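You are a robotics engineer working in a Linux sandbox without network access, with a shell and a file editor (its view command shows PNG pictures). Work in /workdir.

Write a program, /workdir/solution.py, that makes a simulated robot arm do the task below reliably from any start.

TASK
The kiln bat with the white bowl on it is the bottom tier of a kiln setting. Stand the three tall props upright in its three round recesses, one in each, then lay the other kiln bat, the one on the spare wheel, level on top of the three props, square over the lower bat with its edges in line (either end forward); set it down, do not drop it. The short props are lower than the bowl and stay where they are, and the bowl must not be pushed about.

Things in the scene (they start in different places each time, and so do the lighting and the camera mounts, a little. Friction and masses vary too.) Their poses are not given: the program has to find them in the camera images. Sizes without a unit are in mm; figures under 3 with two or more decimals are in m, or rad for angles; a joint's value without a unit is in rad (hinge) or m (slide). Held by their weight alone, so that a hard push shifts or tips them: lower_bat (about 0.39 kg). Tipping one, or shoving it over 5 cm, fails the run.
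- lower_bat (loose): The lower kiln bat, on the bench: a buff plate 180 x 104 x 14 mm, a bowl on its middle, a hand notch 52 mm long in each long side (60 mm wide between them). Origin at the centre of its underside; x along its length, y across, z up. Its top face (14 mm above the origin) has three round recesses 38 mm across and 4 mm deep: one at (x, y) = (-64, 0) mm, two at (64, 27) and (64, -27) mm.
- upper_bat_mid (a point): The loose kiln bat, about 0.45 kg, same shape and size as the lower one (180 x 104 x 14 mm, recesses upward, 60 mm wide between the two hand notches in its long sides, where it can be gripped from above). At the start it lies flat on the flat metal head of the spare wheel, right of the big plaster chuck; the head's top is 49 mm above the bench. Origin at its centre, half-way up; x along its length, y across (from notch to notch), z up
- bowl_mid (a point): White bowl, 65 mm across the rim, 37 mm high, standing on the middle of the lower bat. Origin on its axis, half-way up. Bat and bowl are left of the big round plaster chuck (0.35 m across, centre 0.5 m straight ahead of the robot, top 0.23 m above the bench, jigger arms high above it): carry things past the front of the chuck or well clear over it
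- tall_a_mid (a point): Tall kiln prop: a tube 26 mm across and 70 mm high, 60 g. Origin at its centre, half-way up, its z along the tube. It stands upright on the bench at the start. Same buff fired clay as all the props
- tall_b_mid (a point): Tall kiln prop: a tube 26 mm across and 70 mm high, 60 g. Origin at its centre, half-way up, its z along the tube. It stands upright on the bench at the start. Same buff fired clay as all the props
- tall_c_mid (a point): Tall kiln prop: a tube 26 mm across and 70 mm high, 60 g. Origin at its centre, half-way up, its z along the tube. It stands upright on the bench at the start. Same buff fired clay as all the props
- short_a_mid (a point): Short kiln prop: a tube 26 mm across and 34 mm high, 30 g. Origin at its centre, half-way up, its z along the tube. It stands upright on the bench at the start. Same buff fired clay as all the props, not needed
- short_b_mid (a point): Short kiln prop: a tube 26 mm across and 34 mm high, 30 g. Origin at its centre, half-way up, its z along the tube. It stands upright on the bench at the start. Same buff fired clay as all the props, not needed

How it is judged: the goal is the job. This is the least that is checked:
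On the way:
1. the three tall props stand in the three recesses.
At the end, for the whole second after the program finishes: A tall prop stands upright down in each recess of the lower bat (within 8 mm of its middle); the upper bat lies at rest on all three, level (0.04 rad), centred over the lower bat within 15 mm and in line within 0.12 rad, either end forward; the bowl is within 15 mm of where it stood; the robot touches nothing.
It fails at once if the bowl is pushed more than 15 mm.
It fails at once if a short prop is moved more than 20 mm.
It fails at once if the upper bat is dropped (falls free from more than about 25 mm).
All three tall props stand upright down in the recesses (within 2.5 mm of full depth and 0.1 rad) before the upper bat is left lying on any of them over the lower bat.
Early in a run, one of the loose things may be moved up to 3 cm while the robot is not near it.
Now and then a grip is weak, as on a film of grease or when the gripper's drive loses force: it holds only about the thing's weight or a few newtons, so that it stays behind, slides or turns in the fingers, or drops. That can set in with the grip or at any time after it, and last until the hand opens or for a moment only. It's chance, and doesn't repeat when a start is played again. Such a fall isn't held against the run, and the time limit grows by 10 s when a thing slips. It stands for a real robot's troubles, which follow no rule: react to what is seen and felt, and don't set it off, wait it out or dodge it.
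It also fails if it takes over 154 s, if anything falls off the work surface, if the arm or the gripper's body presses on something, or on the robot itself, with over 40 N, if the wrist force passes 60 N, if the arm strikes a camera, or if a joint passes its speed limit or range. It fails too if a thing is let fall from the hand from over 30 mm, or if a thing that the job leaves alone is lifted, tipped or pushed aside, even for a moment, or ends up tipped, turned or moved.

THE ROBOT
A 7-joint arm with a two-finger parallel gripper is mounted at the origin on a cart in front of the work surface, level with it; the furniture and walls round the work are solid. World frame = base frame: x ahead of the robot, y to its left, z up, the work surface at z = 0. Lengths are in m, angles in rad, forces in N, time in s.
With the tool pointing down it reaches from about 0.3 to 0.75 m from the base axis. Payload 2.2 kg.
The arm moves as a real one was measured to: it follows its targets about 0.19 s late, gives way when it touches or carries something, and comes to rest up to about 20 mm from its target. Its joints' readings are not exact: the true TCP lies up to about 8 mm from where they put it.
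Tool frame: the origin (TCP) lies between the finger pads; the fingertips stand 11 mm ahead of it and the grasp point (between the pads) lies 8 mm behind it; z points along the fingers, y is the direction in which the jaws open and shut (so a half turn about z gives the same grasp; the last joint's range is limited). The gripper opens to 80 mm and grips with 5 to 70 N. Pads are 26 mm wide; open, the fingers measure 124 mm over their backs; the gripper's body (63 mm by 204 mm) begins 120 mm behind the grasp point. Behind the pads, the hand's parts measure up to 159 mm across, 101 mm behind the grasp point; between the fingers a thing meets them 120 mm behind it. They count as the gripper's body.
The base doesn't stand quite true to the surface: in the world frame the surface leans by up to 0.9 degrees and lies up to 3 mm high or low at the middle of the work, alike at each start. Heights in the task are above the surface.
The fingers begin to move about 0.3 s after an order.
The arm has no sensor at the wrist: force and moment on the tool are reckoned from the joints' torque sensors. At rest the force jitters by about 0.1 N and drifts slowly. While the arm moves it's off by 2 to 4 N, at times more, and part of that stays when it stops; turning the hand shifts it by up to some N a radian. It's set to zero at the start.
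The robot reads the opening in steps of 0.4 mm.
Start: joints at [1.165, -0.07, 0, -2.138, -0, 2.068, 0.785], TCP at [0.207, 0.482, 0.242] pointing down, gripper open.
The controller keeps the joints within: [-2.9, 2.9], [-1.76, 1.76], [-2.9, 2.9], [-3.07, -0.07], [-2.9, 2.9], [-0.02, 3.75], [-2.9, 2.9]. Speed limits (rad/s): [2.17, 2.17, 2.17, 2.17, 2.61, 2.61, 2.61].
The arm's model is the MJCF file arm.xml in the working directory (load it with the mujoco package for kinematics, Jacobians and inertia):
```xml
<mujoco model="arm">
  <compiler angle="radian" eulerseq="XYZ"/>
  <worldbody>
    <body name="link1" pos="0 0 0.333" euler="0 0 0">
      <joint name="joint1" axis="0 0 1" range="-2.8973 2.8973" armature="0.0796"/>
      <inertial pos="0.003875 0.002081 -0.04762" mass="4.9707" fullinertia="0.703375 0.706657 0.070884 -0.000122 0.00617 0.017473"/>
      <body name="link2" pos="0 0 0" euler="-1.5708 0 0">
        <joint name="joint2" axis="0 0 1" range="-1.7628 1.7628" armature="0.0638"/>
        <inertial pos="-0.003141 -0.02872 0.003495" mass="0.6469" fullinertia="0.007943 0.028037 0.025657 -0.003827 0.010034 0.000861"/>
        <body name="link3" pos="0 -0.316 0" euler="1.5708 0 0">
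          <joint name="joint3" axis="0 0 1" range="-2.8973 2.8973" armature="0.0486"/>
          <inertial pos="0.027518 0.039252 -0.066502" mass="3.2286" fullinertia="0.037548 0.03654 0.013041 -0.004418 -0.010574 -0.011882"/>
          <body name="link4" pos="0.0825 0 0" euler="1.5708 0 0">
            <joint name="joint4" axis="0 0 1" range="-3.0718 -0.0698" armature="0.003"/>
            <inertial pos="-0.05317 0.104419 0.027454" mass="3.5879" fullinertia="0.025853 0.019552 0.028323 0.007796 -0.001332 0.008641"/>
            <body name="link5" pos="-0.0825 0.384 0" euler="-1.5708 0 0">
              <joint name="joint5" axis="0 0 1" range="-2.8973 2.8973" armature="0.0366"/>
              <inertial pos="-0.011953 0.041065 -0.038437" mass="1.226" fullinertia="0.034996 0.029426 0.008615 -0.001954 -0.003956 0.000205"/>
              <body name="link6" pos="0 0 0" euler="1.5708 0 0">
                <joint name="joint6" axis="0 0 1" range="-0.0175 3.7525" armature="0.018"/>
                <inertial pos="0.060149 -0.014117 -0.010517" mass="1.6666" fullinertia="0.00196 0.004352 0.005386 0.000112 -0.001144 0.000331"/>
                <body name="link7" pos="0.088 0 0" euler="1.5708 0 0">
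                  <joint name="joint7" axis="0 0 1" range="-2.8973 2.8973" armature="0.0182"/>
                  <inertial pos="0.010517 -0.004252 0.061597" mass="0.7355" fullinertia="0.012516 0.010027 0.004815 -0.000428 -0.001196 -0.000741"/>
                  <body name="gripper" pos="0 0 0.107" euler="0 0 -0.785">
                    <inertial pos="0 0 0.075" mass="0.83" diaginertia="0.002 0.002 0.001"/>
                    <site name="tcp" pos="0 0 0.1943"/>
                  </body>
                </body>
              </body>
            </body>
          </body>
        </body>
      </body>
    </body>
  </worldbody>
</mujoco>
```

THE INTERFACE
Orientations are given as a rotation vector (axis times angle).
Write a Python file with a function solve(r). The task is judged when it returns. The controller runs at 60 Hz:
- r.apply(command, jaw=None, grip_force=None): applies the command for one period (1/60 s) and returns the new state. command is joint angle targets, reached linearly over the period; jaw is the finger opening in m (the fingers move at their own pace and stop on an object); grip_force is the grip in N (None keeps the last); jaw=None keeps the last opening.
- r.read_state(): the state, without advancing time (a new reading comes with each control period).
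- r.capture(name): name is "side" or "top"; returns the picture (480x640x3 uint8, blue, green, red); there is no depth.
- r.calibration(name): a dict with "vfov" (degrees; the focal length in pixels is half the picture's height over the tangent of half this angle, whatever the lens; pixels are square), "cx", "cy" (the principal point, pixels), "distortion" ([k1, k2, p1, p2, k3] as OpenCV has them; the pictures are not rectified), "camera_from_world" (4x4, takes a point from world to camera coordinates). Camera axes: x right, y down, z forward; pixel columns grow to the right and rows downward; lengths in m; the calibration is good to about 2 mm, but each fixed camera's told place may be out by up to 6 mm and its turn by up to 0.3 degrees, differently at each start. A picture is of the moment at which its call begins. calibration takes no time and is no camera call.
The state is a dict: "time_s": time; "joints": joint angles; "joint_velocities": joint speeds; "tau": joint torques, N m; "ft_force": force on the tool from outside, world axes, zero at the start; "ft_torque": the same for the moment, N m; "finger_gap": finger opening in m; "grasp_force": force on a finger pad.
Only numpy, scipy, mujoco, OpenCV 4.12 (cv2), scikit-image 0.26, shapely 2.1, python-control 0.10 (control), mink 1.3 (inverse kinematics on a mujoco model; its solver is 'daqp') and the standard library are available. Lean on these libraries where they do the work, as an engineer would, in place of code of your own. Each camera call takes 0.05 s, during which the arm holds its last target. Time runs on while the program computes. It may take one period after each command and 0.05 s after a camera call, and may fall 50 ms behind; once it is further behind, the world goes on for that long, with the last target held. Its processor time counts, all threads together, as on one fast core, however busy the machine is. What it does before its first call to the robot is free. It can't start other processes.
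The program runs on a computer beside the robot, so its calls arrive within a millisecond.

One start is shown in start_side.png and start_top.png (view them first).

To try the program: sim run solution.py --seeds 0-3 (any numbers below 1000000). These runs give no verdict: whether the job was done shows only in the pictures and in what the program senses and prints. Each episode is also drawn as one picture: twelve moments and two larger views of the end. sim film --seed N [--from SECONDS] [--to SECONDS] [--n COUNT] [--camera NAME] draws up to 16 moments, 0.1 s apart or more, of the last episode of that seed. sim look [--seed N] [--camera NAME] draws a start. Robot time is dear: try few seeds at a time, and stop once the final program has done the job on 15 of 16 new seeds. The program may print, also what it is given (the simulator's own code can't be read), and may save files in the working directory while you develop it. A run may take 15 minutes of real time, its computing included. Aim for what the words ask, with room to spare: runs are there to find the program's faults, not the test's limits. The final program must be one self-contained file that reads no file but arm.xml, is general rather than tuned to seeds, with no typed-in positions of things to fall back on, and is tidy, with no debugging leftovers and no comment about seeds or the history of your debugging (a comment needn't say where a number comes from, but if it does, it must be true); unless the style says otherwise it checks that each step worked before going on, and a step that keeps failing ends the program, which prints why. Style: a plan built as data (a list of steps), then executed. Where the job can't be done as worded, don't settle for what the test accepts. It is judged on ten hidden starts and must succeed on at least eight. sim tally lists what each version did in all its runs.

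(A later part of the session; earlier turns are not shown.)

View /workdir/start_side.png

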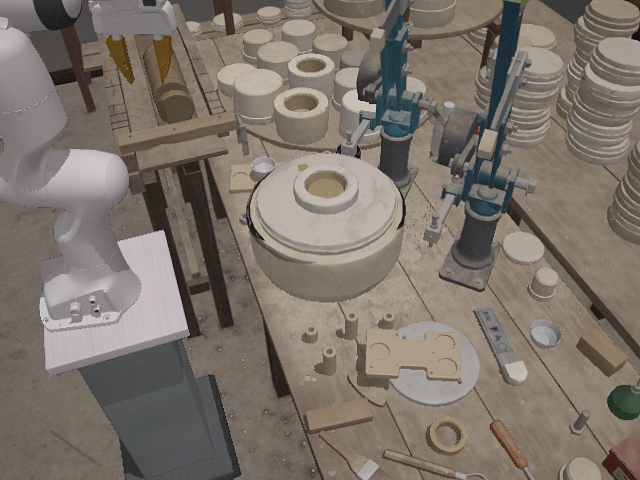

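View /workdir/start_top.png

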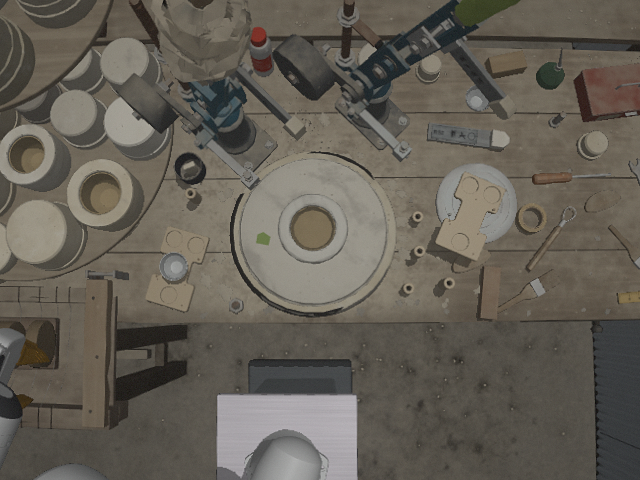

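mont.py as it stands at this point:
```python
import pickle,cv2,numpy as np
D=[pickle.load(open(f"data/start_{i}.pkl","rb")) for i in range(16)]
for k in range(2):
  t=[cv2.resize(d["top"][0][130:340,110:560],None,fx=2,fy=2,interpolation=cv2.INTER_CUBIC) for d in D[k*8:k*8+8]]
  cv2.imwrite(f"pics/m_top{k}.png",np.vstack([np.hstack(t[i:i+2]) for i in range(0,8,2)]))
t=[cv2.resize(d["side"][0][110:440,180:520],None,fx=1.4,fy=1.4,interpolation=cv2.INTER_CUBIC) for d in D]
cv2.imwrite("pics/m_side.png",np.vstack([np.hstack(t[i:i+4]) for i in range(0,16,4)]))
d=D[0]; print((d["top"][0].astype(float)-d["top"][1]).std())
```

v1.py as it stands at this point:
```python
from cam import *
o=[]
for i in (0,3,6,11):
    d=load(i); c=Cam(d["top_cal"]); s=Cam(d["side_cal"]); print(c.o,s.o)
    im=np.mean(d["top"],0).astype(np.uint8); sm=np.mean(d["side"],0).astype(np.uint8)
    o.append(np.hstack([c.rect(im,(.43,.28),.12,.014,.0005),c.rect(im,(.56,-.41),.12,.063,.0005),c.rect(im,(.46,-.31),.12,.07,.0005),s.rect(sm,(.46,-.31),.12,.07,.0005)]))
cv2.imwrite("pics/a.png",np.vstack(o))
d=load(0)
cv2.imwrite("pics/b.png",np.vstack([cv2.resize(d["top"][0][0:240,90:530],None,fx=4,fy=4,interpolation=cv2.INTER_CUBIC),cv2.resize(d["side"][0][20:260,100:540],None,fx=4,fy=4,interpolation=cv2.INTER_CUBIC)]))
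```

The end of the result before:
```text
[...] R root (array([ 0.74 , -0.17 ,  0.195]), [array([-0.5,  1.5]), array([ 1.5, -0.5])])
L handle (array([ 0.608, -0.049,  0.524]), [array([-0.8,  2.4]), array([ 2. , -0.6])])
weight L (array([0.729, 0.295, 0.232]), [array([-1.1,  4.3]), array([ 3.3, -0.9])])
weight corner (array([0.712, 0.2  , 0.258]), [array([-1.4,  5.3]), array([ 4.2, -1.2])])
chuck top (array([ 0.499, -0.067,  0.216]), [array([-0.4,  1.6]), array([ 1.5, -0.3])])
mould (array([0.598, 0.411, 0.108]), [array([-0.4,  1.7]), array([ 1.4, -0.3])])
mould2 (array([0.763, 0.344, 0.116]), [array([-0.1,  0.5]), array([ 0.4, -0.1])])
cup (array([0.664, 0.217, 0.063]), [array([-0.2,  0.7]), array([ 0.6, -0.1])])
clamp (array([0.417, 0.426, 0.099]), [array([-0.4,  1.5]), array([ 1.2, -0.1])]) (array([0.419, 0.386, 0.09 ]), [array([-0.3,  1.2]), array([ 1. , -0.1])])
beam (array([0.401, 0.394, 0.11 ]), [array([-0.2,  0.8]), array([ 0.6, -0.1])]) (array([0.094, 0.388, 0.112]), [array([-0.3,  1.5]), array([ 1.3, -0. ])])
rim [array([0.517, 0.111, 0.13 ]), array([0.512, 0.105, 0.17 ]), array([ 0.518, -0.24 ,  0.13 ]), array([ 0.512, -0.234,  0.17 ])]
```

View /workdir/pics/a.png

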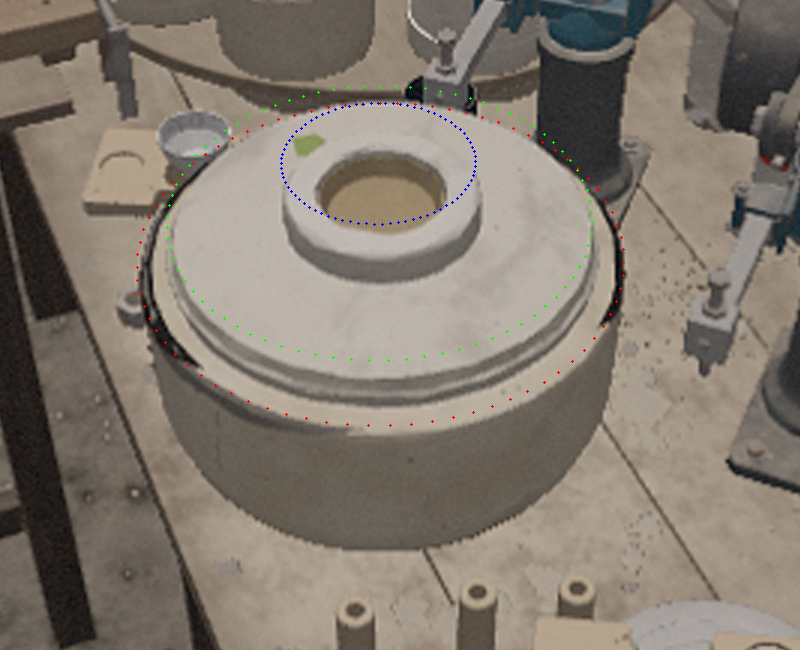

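```bash
cd /workdir; cat > p0_head.py <<'E'
"""Build a kiln setting: three tall props into the lower bat's recesses, the upper bat on top.

Things are located in the top camera's picture.  The hand leans away from that camera, so the
fingers and a held prop are seen in the same picture as their goal and the errors of camera
and arm cancel.  Heights are found by touch.  Lengths in m, angles in rad.
"""
from collections import deque
from dataclasses import dataclass

import cv2
import mink
import mujoco
import numpy as np
from scipy import ndimage
from scipy.interpolate import PchipInterpolator
from scipy.optimize import least_squares
from skimage.feature import peak_local_max

DT = 1 / 60

PROP_RADIUS, TALL, SHORT = 0.013, 0.070, 0.034
BAT_HALF, BAT_THICK = np.array([0.090, 0.052]), 0.014
NOTCH_HALF, WAIST_HALF = 0.026, 0.030
RECESSES = np.array([[0.064, -0.027], [0.064, 0.027], [-0.064, 0.0]])
RECESS_RADIUS, RECESS_FLOOR = 0.019, 0.010
BOWL_RADIUS, BOWL_HEIGHT = 0.0325, 0.037
WHEEL_TOP = 0.049

# Parts of the bench that are searched: (x from, x to, y from, y to).
LEFT_SIDE = (0.28, 0.66, 0.10, 0.46)
RIGHT_SIDE = (0.28, 0.74, -0.60, -0.22)


class StepFailed(Exception):
    """A step did not have its effect; it may be tried again."""


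def turn(angle):
    c, s = np.cos(angle), np.sin(angle)
    return np.array([[c, -s], [s, c]])


def wrap(angle, period=2 * np.pi):
    return (angle + period / 2) % period - period / 2


def at_height(xy, z):
    xy = np.asarray(xy, float)
    return np.concatenate([xy, np.full(xy.shape[:-1] + (1,), z)], axis=-1)


def around(xy, reach):
    return xy[0] - reach, xy[0] + reach, xy[1] - reach, xy[1] + reach


def circle(count):
    angles = np.linspace(0, 2 * np.pi, count, endpoint=False)
    return np.c_[np.cos(angles), np.sin(angles)]


E
cat > p1_vision.py <<'E'
# ---------------------------------------------------------------- vision

class Camera:
    def __init__(self, robot, name):
        self.robot, self.name = robot, name
        told = robot.calibration(name)
        self.focal = 240 / np.tan(np.radians(told["vfov"]) / 2)
        self.centre = np.array([told["cx"], told["cy"]])
        self.distortion = np.asarray(told["distortion"], float)
        pose = np.asarray(told["camera_from_world"], float)
        self.rotation = pose[:3, :3]
        self.position = -self.rotation.T @ pose[:3, 3]
        self.picture = None

    def look(self, frames=2):
        self.picture = np.mean([self.robot.capture(self.name) for _ in range(frames)],
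                               axis=0, dtype=np.float32)

    def project(self, points):
        seen = (points - self.position) @ self.rotation.T
        x, y = seen[..., 0] / seen[..., 2], seen[..., 1] / seen[..., 2]
        k1, k2, p1, p2, k3 = self.distortion
        r2 = x * x + y * y
        radial = 1 + r2 * (k1 + r2 * (k2 + r2 * k3))
        u = x * radial + 2 * p1 * x * y + p2 * (r2 + 2 * x * x)
        v = y * radial + 2 * p2 * x * y + p1 * (r2 + 2 * y * y)
        return np.stack([u, v], axis=-1) * self.focal + self.centre

    def sample(self, points):
        """Colours seen at a two-dimensional array of world points."""
        pixels = self.project(points).astype(np.float32)
        colours = cv2.remap(self.picture, pixels, None, cv2.INTER_CUBIC,
                            borderMode=cv2.BORDER_REPLICATE)
        return np.maximum(colours, 0)

    def plan_view(self, region, z, step):
        """The picture laid onto a level plane, and the (x, y) of each of its cells."""
        grid = np.stack(np.meshgrid(np.arange(region[0], region[1], step),
                                    np.arange(region[2], region[3], step), indexing="ij"), -1)
        return self.sample(at_height(grid, z)), grid

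    def slide(self, xy, z_from, z_to):
        """Where the line of sight through (xy, z_from) passes the height z_to."""
        share = (self.position[2] - z_to) / (self.position[2] - z_from)
        return self.position[:2] + (xy - self.position[:2]) * share


def find_rings(camera, region, z, least=0.12, step=0.001):
    """Tops of upright props (a dark bore in a bright ring), best first, as (xy, score)."""
    margin = 0.02
    region = np.add(region, [-margin, margin, -margin, margin])
    view, grid = camera.plan_view(region, z, step)
    light = np.log(view.mean(axis=2) + 12)
    soft = cv2.GaussianBlur(light, None, 0.0008 / step)
    pad = round(margin / step)
    rows, cols = light.shape

    def on_circle(radius, count):
        return np.array([soft[pad + i:rows - pad + i, pad + j:cols - pad + j]
                         for i, j in np.rint(circle(count) * radius / step).astype(int)])

    bore, ring, outside = on_circle(0.003, 8), on_circle(0.0095, 16), on_circle(0.0155, 16)
    level = ring.mean(axis=0)
    score = np.minimum(level - bore.mean(axis=0) - 1.5 * ring.std(axis=0),
                       3 * (level - outside.mean(axis=0)) + 0.1)
    found = []
    for i, j in peak_local_max(score, min_distance=round(0.015 / step), threshold_abs=least,
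                               exclude_border=False, num_peaks=8):
        found.append((centre_ring(camera, grid[i + pad, j + pad], z), float(score[i, j])))
    return found


def centre_ring(camera, xy, z):
    """Refine a ring's centre by fitting a circle to the edge of its bore."""
    rays, radii = circle(24), np.arange(0.002, 0.0101, 0.00025)
    for _ in range(2):
        light = camera.sample(at_height(xy + rays[:, None] * radii[:, None], z)).mean(axis=2)
        rise = np.maximum(np.gradient(light, axis=1), 1e-6) ** 2
        edge = rise @ radii / rise.sum(axis=1)
        xy = xy + 2 * edge @ rays / len(rays)
    return xy


@dataclass
class Bat:
    xy: np.ndarray
    yaw: float
    top: float
    score: float = 0.0

    def to_world(self, local):
        return self.xy + local @ turn(self.yaw).T


def bat_outline():
    """Points along the straight parts of a bat's edge, and their outward normals."""
    (length, width), corner = BAT_HALF, 0.005
    quarter = [((length, 0.001), (length, width - corner), (1, 0)),
               ((NOTCH_HALF + corner, width), (length - corner, width), (0, 1)),
               ((NOTCH_HALF, WAIST_HALF + corner), (NOTCH_HALF, width - corner), (-1, 0)),
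               ((0.001, WAIST_HALF), (NOTCH_HALF - corner, WAIST_HALF), (0, 1))]
    rows = np.array([[*point, *normal] for a, b, normal in quarter
                     for point in np.linspace(a, b, round(np.hypot(*np.subtract(b, a)) / 0.003))])
    rows = np.vstack([rows * [sx, sy, sx, sy] for sx in (1, -1) for sy in (1, -1)])
    return rows[:, :2], rows[:, 2:]


OUTLINE, OUTLINE_NORMALS = bat_outline()


def find_bat(camera, region, top, yaws=np.radians(np.arange(-90, 90, 3))):
    """Match the bat's outline against edge directions, whatever the colours; None if absent."""
    step, half = 0.002, 53
    view, grid = camera.plan_view(region, top, step)
    light = cv2.GaussianBlur(np.log(view + 12), None, 0.9)
    gx, gy = np.gradient(light, axis=(0, 1))
    strength = (gx * gx + gy * gy).sum(axis=2) + 0.03 ** 2
    edges = np.dstack([(gx * gx - gy * gy).sum(axis=2), 2 * (gx * gy).sum(axis=2)])
    edges = (edges / strength[..., None]).astype(np.float32)
    best = None
    for yaw in yaws:
        cells = np.rint(OUTLINE @ turn(yaw).T / step).astype(int) + half
        nx, ny = turn(yaw) @ OUTLINE_NORMALS.T
        template = np.zeros((2 * half + 1, 2 * half + 1, 2), np.float32)
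        template[cells[:, 0], cells[:, 1]] = np.c_[nx * nx - ny * ny, 2 * nx * ny] / len(cells)
        _, score, _, (j, i) = cv2.minMaxLoc(cv2.matchTemplate(edges, template, cv2.TM_CCORR))
        if best is None or score > best.score:
            best = Bat(grid[i + half, j + half], yaw, top, score)
    if best.score < 0.3:
        return None
    for _ in range(2):
        fit_outline(camera, best)
    turned = Bat(best.xy, wrap(best.yaw + np.pi), top, best.score)
    return max(best, turned, key=lambda bat: recess_contrast(camera, bat))


def fit_outline(camera, bat):
    """Refine a bat's pose from where the colour of its top face ends."""
    offsets = np.arange(-0.004, 0.0031, 0.00025)
    probes = bat.to_world(OUTLINE[:, None] + OUTLINE_NORMALS[:, None] * offsets[:, None])
    colours = camera.sample(at_height(probes, bat.top))
    change = np.linalg.norm(colours - colours[:, :3].mean(axis=1, keepdims=True), axis=2)
    full = change.max(axis=1)
    clear = full > 10
    edge = offsets[np.argmax(change > full[:, None] / 2, axis=1)][clear]
    (px, py), (nx, ny) = OUTLINE[clear].T, OUTLINE_NORMALS[clear].T
    effect = np.c_[nx, ny, px * ny - py * nx, np.ones_like(nx)]
    fit = least_squares(lambda p: effect @ p - edge, np.zeros(4), jac=lambda p: effect.copy(),
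                        loss="soft_l1", f_scale=0.0006).x
    bat.xy, bat.yaw = bat.to_world(fit[:2]), bat.yaw + fit[2]


def recess_contrast(camera, bat):
    """How clearly the walls of the recesses show where this pose puts them."""
    radii = RECESS_RADIUS + np.arange(-0.003, 0.0031, 0.001)
    local = RECESSES[:, None, None] + circle(24)[:, None] * radii[:, None]
    light = camera.sample(at_height(bat.to_world(local), bat.top).reshape(-1, len(radii), 3))
    light = light.mean(axis=2)
    return np.minimum(np.minimum(light[:, 0], light[:, -1]) - light.min(axis=1), 15).mean()


E
cat > t1.py <<'E'
import pickle,time
exec(open("p0_head.py").read()+open("p1_vision.py").read())
np.set_printoptions(precision=3,suppress=True,linewidth=200)
class R:
    def __init__(s,d): s.d=d;s.i=0
    def calibration(s,n): return s.d[n+"_cal"]
    def capture(s,n): s.i+=1; return s.d[n][s.i%3]
o=[]
for i in range(16):
    r=R(pickle.load(open(f"data/start_{i}.pkl","rb"))); t=Camera(r,"top"); s=Camera(r,"side"); t.look(); s.look()
    t0=time.process_time()
    lo=find_bat(t,LEFT_SIDE,.014); up=find_bat(t,RIGHT_SIDE,.063); t1=time.process_time(); us=find_bat(s,around(up.xy,.14),.063)
    print(i,"lo",lo.xy,"%.2f %.2f"%(lo.yaw,lo.score),"up",up.xy,"%.2f %.2f"%(up.yaw,up.score),"side",(us.xy-up.xy)*1e3,"%.3f %.2f"%(us.yaw-up.yaw,us.score),"t %.2f"%(t1-t0))
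    t0=time.process_time();rs=find_rings(t,LEFT_SIDE,.07)+find_rings(t,RIGHT_SIDE,.07)
    for xy,sc in rs:
        res=[]
        for h in (TALL,SHORT):
            p=t.slide(xy,.07,h)+us.xy-up.xy; f=find_rings(s,around(p,.008),h,0.03)
            res.append(((f[0][0]-p)*1e3).round(1).tolist()+[round(f[0][1],2)] if f else None)
        print("    ",xy,"%.2f"%sc,res)
    v,g=t.plan_view(around(lo.xy,.11),.014,.0005); v=v[:440,:440].astype(np.uint8).copy()
    for p in lo.to_world(np.vstack([OUTLINE,(RECESSES[:,None]+circle(16)*.019).reshape(-1,2)])):
        cv2.circle(v,tuple(np.rint((p-g[0,0])/.0005).astype(int)[::-1].tolist()),1,(0,0,255),-1)
    o.append(v)
cv2.imwrite("pics/a.png",np.vstack([np.hstack(o[i:i+4]) for i in range(0,16,4)]))
E
python t1.py
```

View /workdir/pics/a.png

```text
0 lo [0.45  0.261] -0.49 0.78 up [ 0.556 -0.415] -0.50 0.78 side [-8.469 -4.899] 0.001 0.63 t 0.44
     [0.598 0.2  ] 1.13 [None, None]
     [0.419 0.437] 0.22 [None, None]
     [0.493 0.165] 0.15 [None, None]
     [0.413 0.229] 0.15 [[8.2, -6.7, 0.04], None]
     [0.371 0.428] 0.13 [None, None]
     [ 0.394 -0.284] 1.02 [[0.7, 0.3, 0.68], None]
     [ 0.474 -0.301] 0.97 [[0.2, 1.0, 0.69], None]
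     [ 0.4   -0.363] 0.96 [[0.9, 0.3, 0.69], None]
     [ 0.545 -0.293] 0.94 [None, [-0.0, 1.7, 0.69]]
     [ 0.698 -0.27 ] 0.31 [[5.2, 7.3, 0.19], None]
     [ 0.734 -0.4  ] 0.19 [None, [-5.4, 2.8, 0.07]]
     [ 0.351 -0.467] 0.17 [None, None]
     [ 0.74  -0.353] 0.13 [None, [-6.7, -2.4, 0.12]]
1 lo [0.437 0.295] 0.54 0.68 up [ 0.55  -0.424] -0.11 0.73 side [  3.694 -19.534] -0.015 0.71 t 0.39
     [0.606 0.216] 1.07 [None, None]
     [0.359 0.381] 0.24 [None, None]
     [0.467 0.26 ] 0.23 [[-9.8, 2.3, 0.05], None]
     [0.348 0.114] 0.21 [None, None]
     [0.361 0.435] 0.18 [None, None]
     [0.588 0.103] 0.17 [None, None]
     [0.632 0.11 ] 0.13 [None, None]
     [0.466 0.135] 0.13 [None, None]
     [ 0.454 -0.289] 1.38 [[-6.0, -1.0, 0.09], [1.0, 2.7, 0.51]]
     [ 0.399 -0.35 ] 1.35 [[0.3, 2.3, 0.53], None]
     [ 0.38  -0.266] 1.18 [[0.6, 2.6, 0.5], None]
     [ 0.53  -0.282] 1.14 [None, [1.0, 3.3, 0.53]]
     [ 0.69  -0.258] 0.34 [[9.0, 5.6, 0.07], None]
     [ 0.582 -0.378] 0.23 [None, None]
     [ 0.726 -0.392] 0.23 [[-9.2, 2.7, 0.08], [-2.3, 3.3, 0.08]]
     [ 0.515 -0.367] 0.18 [None, None]
2 lo [0.436 0.264] -0.40 0.78 up [ 0.554 -0.419] -0.40 0.72 side [-1.489 -0.049] 0.004 0.70 t 0.38
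     [0.603 0.207] 1.39 [None, None]
     [0.356 0.108] 0.21 [None, None]
     [0.372 0.43 ] 0.15 [None, None]
     [0.486 0.169] 0.14 [None, None]
     [0.406 0.393] 0.13 [None, None]
     [0.372 0.292] 0.12 [None, None]
     [ 0.398 -0.354] 1.35 [[0.3, -0.3, 0.84], None]
     [ 0.539 -0.3  ] 1.32 [None, [0.2, 2.7, 0.76]]
     [ 0.39  -0.274] 1.32 [[0.3, 0.3, 0.83], None]
     [ 0.477 -0.298] 1.26 [[0.0, 1.6, 0.78], None]
     [ 0.701 -0.266] 0.35 [[7.2, 4.2, 0.13], None]
     [ 0.736 -0.4  ] 0.22 [[-9.1, 3.7, 0.1], [-1.9, 5.0, 0.05]]
     [ 0.328 -0.463] 0.21 [None, None]
     [ 0.516 -0.571] 0.18 [[2.1, -8.4, 0.04], None]
3 lo [0.423 0.254] 0.14 0.69 up [ 0.559 -0.436] -0.12 0.69 side [-0.717 -4.246] -0.023 0.69 t 0.41
     [0.6   0.215] 1.00 [None, None]
     [0.466 0.125] 0.24 [None, None]
     [0.365 0.423] 0.17 [None, None]
     [0.399 0.386] 0.14 [None, None]
     [0.465 0.192] 0.14 [None, None]
     [ 0.534 -0.298] 1.02 [None, [0.8, 2.3, 0.74]]
     [ 0.463 -0.305] 1.00 [[1.1, 1.8, 0.78], None]
     [ 0.402 -0.366] 0.97 [[1.1, 1.9, 0.77], None]
     [ 0.385 -0.276] 0.88 [None, [1.6, 2.1, 0.77]]
     [ 0.695 -0.27 ] 0.33 [[8.9, -0.1, 0.15], None]
     [ 0.731 -0.407] 0.24 [[-10.1, 3.3, 0.04], [-2.5, 4.6, 0.1]]
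     [ 0.603 -0.498] 0.21 [[5.7, -2.9, 0.12], None]
     [ 0.495 -0.59 ] 0.21 [[-0.1, -3.2, 0.11], None]
4 lo [0.454 0.27 ] -0.42 0.73 up [ 0.553 -0.42 ] -0.17 0.77 side [  2.847 -11.331] 0.012 0.76 t 0.37
     [0.605 0.219] 1.24 [[-2.0, 9.9, 0.35], None]
     [0.396 0.39 ] 0.21 [None, None]
     [0.522 0.454] 0.14 [None, None]
     [0.464 0.303] 0.14 [None, None]
     [0.347 0.108] 0.13 [None, None]
     [0.363 0.428] 0.12 [None, None]
     [ 0.388 -0.35 ] 1.22 [None, [-0.1, 0.1, 0.69]]
     [ 0.535 -0.303] 1.21 [[0.0, 2.0, 0.68], None]
     [ 0.379 -0.27 ] 1.16 [[-0.5, 0.5, 0.72], None]
     [ 0.462 -0.287] 1.12 [None, [0.0, 1.6, 0.7]]
     [ 0.686 -0.265] 0.35 [[9.0, 6.4, 0.09], None]
     [ 0.722 -0.398] 0.24 [[-9.5, 4.0, 0.08], [-2.0, 4.9, 0.08]]
     [ 0.32  -0.418] 0.18 [None, None]
     [ 0.35  -0.285] 0.18 [None, None]
5 lo [0.452 0.281] -0.19 0.64 up [ 0.542 -0.413] -0.34 0.77 side [ 0.012 -5.105] 0.011 0.76 t 0.43
     [0.599 0.201] 1.14 [None, None]
     [0.309 0.343] 0.17 [None, [-7.9, 1.2, 0.09]]
     [0.657 0.202] 0.15 [None, None]
     [0.368 0.428] 0.14 [None, None]
     [0.35  0.107] 0.13 [None, None]
     [0.401 0.389] 0.12 [None, None]
     [0.459 0.232] 0.12 [[-0.3, 3.4, 0.04], None]
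     [ 0.395 -0.347] 1.40 [None, [-0.8, 0.8, 0.81]]
     [ 0.548 -0.308] 1.35 [[-0.2, 3.0, 0.78], None]
     [ 0.384 -0.27 ] 1.25 [[-1.4, 1.6, 0.83], None]
     [ 0.463 -0.301] 1.25 [[-0.6, 1.9, 0.8], None]
     [ 0.694 -0.267] 0.36 [[7.8, 6.6, 0.18], None]
     [ 0.546 -0.365] 0.35 [None, None]
     [ 0.727 -0.4  ] 0.26 [[-7.1, 3.2, 0.14], [-0.7, 5.0, 0.06]]
     [ 0.44  -0.369] 0.21 [None, [2.6, 8.5, 0.03]]
6 lo [0.441 0.261] -0.09 0.65 up [ 0.559 -0.434] 0.09 0.85 side [1.408 1.347] 0.002 0.82 t 0.44
     [0.601 0.198] 0.98 [None, None]
     [0.364 0.426] 0.15 [None, None]
     [0.455 0.212] 0.15 [None, None]
     [0.351 0.104] 0.14 [None, None]
     [0.448 0.156] 0.12 [None, None]
     [ 0.541 -0.305] 0.98 [[1.5, 1.9, 0.69], None]
     [ 0.38  -0.274] 0.94 [[1.6, 1.2, 0.69], None]
     [ 0.461 -0.308] 0.91 [[1.3, 1.4, 0.71], None]
     [ 0.399 -0.356] 0.89 [None, [1.1, 1.6, 0.73]]
     [ 0.697 -0.267] 0.25 [[9.0, 3.0, 0.11], None]
     [ 0.733 -0.404] 0.22 [[-9.2, 2.3, 0.1], [-2.1, 3.2, 0.05]]
     [ 0.356 -0.292] 0.19 [None, None]
     [ 0.583 -0.283] 0.15 [None, None]
7 lo [0.446 0.286] -0.25 0.75 up [ 0.562 -0.424] -0.31 0.77 side [-6.999 -3.662] 0.004 0.72 t 0.39
     [0.604 0.209] 1.22 [None, None]
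     [0.494 0.249] 0.14 [[-4.1, -4.0, 0.08], None]
     [0.365 0.427] 0.14 [None, None]
     [0.401 0.39 ] 0.12 [None, None]
     [ 0.549 -0.301] 1.25 [[0.4, 2.4, 0.69], None]
     [ 0.385 -0.278] 1.20 [[0.4, 1.1, 0.81], None]
     [ 0.391 -0.352] 1.18 [None, [0.3, 0.9, 0.86]]
     [ 0.472 -0.291] 1.17 [None, [0.6, 2.2, 0.82]]
     [ 0.697 -0.268] 0.34 [[8.0, 4.6, 0.13], None]
     [ 0.734 -0.398] 0.23 [None, [-3.2, 2.6, 0.07]]
     [ 0.331 -0.421] 0.16 [None, None]
     [ 0.738 -0.379] 0.14 [[1.1, -3.6, 0.03], [-4.3, 10.7, 0.07]]
8 lo [0.433 0.288] 0.37 0.75 up [ 0.544 -0.426] -0.32 0.81 side [ -0.146 -11.643] 0.002 0.76 t 0.37
     [0.613 0.206] 1.25 [[1.7, 4.7, 0.11], None]
     [0.401 0.389] 0.18 [None, None]
     [0.485 0.335] 0.15 [None, None]
     [0.448 0.156] 0.14 [None, None]
     [0.367 0.426] 0.13 [None, None]
     [0.412 0.212] 0.12 [None, None]
     [0.469 0.399] 0.12 [None, None]
     [0.469 0.234] 0.12 [[2.9, -6.0, 0.06], [9.1, 8.9, 0.05]]
     [ 0.386 -0.36 ] 1.17 [None, [0.7, 1.2, 0.62]]
     [ 0.545 -0.305] 1.14 [[-0.1, 1.8, 0.55], None]
     [ 0.381 -0.284] 1.10 [[0.5, 1.0, 0.6], None]
     [ 0.458 -0.296] 1.10 [[-1.2, 9.9, 0.05], [0.6, 1.3, 0.58]]
     [ 0.696 -0.272] 0.38 [[5.1, 8.7, 0.08], None]
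     [ 0.729 -0.402] 0.22 [[-8.4, 2.3, 0.11], [-1.8, 3.5, 0.08]]
     [ 0.323 -0.424] 0.18 [None, None]
     [ 0.547 -0.368] 0.16 [None, None]
9 lo [0.462 0.264] 0.35 0.73 up [ 0.55  -0.423] -0.46 0.82 side [-12.639  -4.331] 0.003 0.74 t 0.39
     [0.612 0.219] 1.47 [None, None]
     [0.489 0.224] 0.17 [None, None]
     [0.408 0.393] 0.17 [None, None]
     [0.375 0.43 ] 0.16 [None, None]
     [0.641 0.111] 0.15 [None, None]
     [0.357 0.109] 0.15 [None, None]
     [0.456 0.16 ] 0.13 [None, None]
     [ 0.551 -0.299] 1.42 [None, [-0.3, 2.4, 0.7]]
     [ 0.47  -0.296] 1.42 [[-0.1, 0.9, 0.69], None]
     [ 0.386 -0.271] 1.37 [[0.3, -0.1, 0.71], None]
     [ 0.406 -0.346] 1.34 [None, [0.3, 0.4, 0.7]]
     [ 0.704 -0.265] 0.36 [[3.8, 5.3, 0.13], None]
     [ 0.736 -0.399] 0.23 [[-10.2, 1.8, 0.03], [-4.2, 4.2, 0.06]]
     [ 0.432 -0.432] 0.18 [None, [-4.0, -5.6, 0.04]]
     [ 0.555 -0.364] 0.17 [None, None]
10 lo [0.459 0.261] -0.34 0.63 up [ 0.551 -0.411] -0.26 0.70 side [-2.065 -1.364] 0.002 0.70 t 0.36
     [0.604 0.219] 0.76 [None, None]
     [0.352 0.11 ] 0.18 [None, None]
     [0.413 0.438] 0.14 [None, None]
     [0.367 0.43 ] 0.13 [None, None]
     [ 0.396 -0.361] 1.20 [[-0.2, 1.5, 0.3], None]
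     [ 0.537 -0.291] 1.08 [None, [-0.1, 3.5, 0.33]]
     [ 0.457 -0.289] 1.02 [[-2.5, -3.1, 0.07], [0.1, 2.9, 0.32]]
     [ 0.387 -0.271] 1.00 [[-0.2, 2.4, 0.25], None]
     [ 0.695 -0.263] 0.31 [[7.8, 6.9, 0.1], None]
     [ 0.73  -0.398] 0.23 [[-10.2, 3.8, 0.05], [-2.4, 4.8, 0.05]]
     [ 0.582 -0.383] 0.22 [[-0.9, -2.6, 0.1], None]
     [ 0.6   -0.489] 0.20 [[7.3, 2.4, 0.13], None]
11 lo [0.417 0.269] -0.47 0.66 up [ 0.555 -0.422] -0.14 0.63 side [10.131 -1.331] 0.004 0.68 t 0.38
     [0.605 0.207] 1.24 [None, None]
     [0.405 0.434] 0.25 [None, None]
     [0.343 0.106] 0.24 [None, None]
     [0.405 0.414] 0.16 [None, None]
     [0.358 0.426] 0.15 [None, None]
     [0.47  0.211] 0.13 [None, None]
     [ 0.385 -0.352] 1.33 [None, [-0.8, -0.5, 0.46]]
     [ 0.536 -0.301] 1.22 [None, [0.5, 2.6, 0.46]]
     [ 0.461 -0.302] 1.21 [[-0.4, 1.4, 0.45], None]
     [ 0.381 -0.281] 1.16 [[-0.8, 0.7, 0.45], None]
     [ 0.689 -0.268] 0.33 [None, None]
     [ 0.722 -0.4  ] 0.22 [[-8.7, 1.3, 0.1], None]
     [ 0.594 -0.492] 0.21 [[-2.0, 6.2, 0.07], [4.1, 9.1, 0.05]]
     [ 0.54  -0.367] 0.17 [None, None]
12 lo [0.432 0.292] -0.31 0.72 up [ 0.56  -0.412] -0.12 0.78 side [-4.713 -7.495] 0.006 0.71 t 0.40
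     [0.603 0.214] 1.13 [None, None]
     [0.368 0.432] 0.17 [None, None]
     [0.364 0.379] 0.15 [None, None]
     [0.351 0.111] 0.14 [None, None]
     [0.635 0.114] 0.13 [[-0.0, 6.9, 0.03], None]
     [ 0.389 -0.351] 1.31 [[-0.1, 0.1, 0.81], None]
     [ 0.38  -0.276] 1.20 [[-0.7, 0.0, 0.76], None]
     [ 0.465 -0.292] 1.15 [[-0.3, 1.3, 0.81], None]
     [ 0.537 -0.296] 1.14 [None, [-0.3, 2.7, 0.83]]
     [ 0.696 -0.261] 0.31 [[6.5, 3.9, 0.16], None]
     [ 0.547 -0.362] 0.29 [None, None]
     [ 0.634 -0.352] 0.24 [None, [4.2, 2.3, 0.05]]
     [ 0.729 -0.397] 0.23 [[-8.8, 3.5, 0.11], [-1.8, 5.3, 0.06]]
13 lo [0.459 0.286] -0.21 0.73 up [ 0.565 -0.413] 0.06 0.71 side [-8.351 -6.916] 0.005 0.72 t 0.37
     [0.601 0.211] 0.85 [None, None]
     [0.429 0.244] 0.18 [None, None]
     [0.487 0.117] 0.15 [None, None]
     [0.369 0.431] 0.14 [None, None]
     [ 0.403 -0.353] 0.96 [[0.7, 0.7, 0.63], None]
     [ 0.47  -0.306] 0.93 [[0.5, 1.5, 0.64], None]
     [ 0.383 -0.271] 0.91 [None, [0.2, 1.4, 0.66]]
     [ 0.555 -0.306] 0.91 [[0.3, 1.8, 0.64], None]
     [ 0.699 -0.264] 0.32 [[9.2, -2.1, 0.12], None]
     [ 0.553 -0.365] 0.22 [None, None]
     [ 0.735 -0.4  ] 0.20 [None, [-3.8, 2.9, 0.06]]
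     [ 0.606 -0.492] 0.20 [[-5.8, -7.4, 0.05], None]
14 lo [0.45  0.271] 0.45 0.69 up [ 0.552 -0.416] -0.45 0.73 side [ -2.841 -14.803] -0.005 0.63 t 0.39
     [0.604 0.225] 0.84 [[1.3, 3.7, 0.46], None]
     [0.348 0.113] 0.25 [None, None]
     [0.592 0.103] 0.19 [None, None]
     [0.363 0.435] 0.15 [None, None]
     [0.544 0.121] 0.13 [None, None]
     [ 0.398 -0.362] 1.31 [[1.0, 1.1, 0.45], None]
     [ 0.385 -0.263] 1.26 [None, [1.4, 1.1, 0.46]]
     [ 0.539 -0.302] 1.23 [[0.7, 1.5, 0.42], None]
     [ 0.457 -0.288] 1.21 [[-5.2, -5.1, 0.07], [1.3, 1.4, 0.43]]
     [ 0.698 -0.258] 0.31 [[5.6, 4.0, 0.11], None]
     [ 0.73  -0.393] 0.20 [[-8.3, 2.8, 0.14], [-1.9, 3.8, 0.07]]
     [ 0.544 -0.349] 0.16 [None, [7.3, 5.8, 0.09]]
     [ 0.677 -0.253] 0.15 [None, None]
15 lo [0.446 0.286] -0.45 0.67 up [ 0.552 -0.411] 0.09 0.82 side [-4.584 -9.01 ] 0.002 0.75 t 0.36
     [0.604 0.222] 0.86 [[3.2, 4.7, 0.39], None]
     [0.365 0.432] 0.14 [None, None]
     [0.4   0.396] 0.12 [None, None]
     [0.349 0.11 ] 0.12 [None, None]
     [ 0.4   -0.354] 1.02 [[1.2, 1.3, 0.67], None]
     [ 0.541 -0.294] 1.02 [[0.9, 1.5, 0.69], None]
     [ 0.385 -0.263] 0.96 [None, [1.6, 1.8, 0.69]]
     [ 0.46  -0.296] 0.95 [[-5.1, 1.9, 0.12], [1.4, 1.6, 0.68]]
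     [ 0.698 -0.261] 0.29 [[7.0, 0.5, 0.09], None]
     [ 0.325 -0.418] 0.24 [None, None]
     [ 0.729 -0.397] 0.22 [[-8.1, 0.4, 0.16], [-2.6, 1.9, 0.05]]
     [ 0.548 -0.363] 0.19 [None, None]
```

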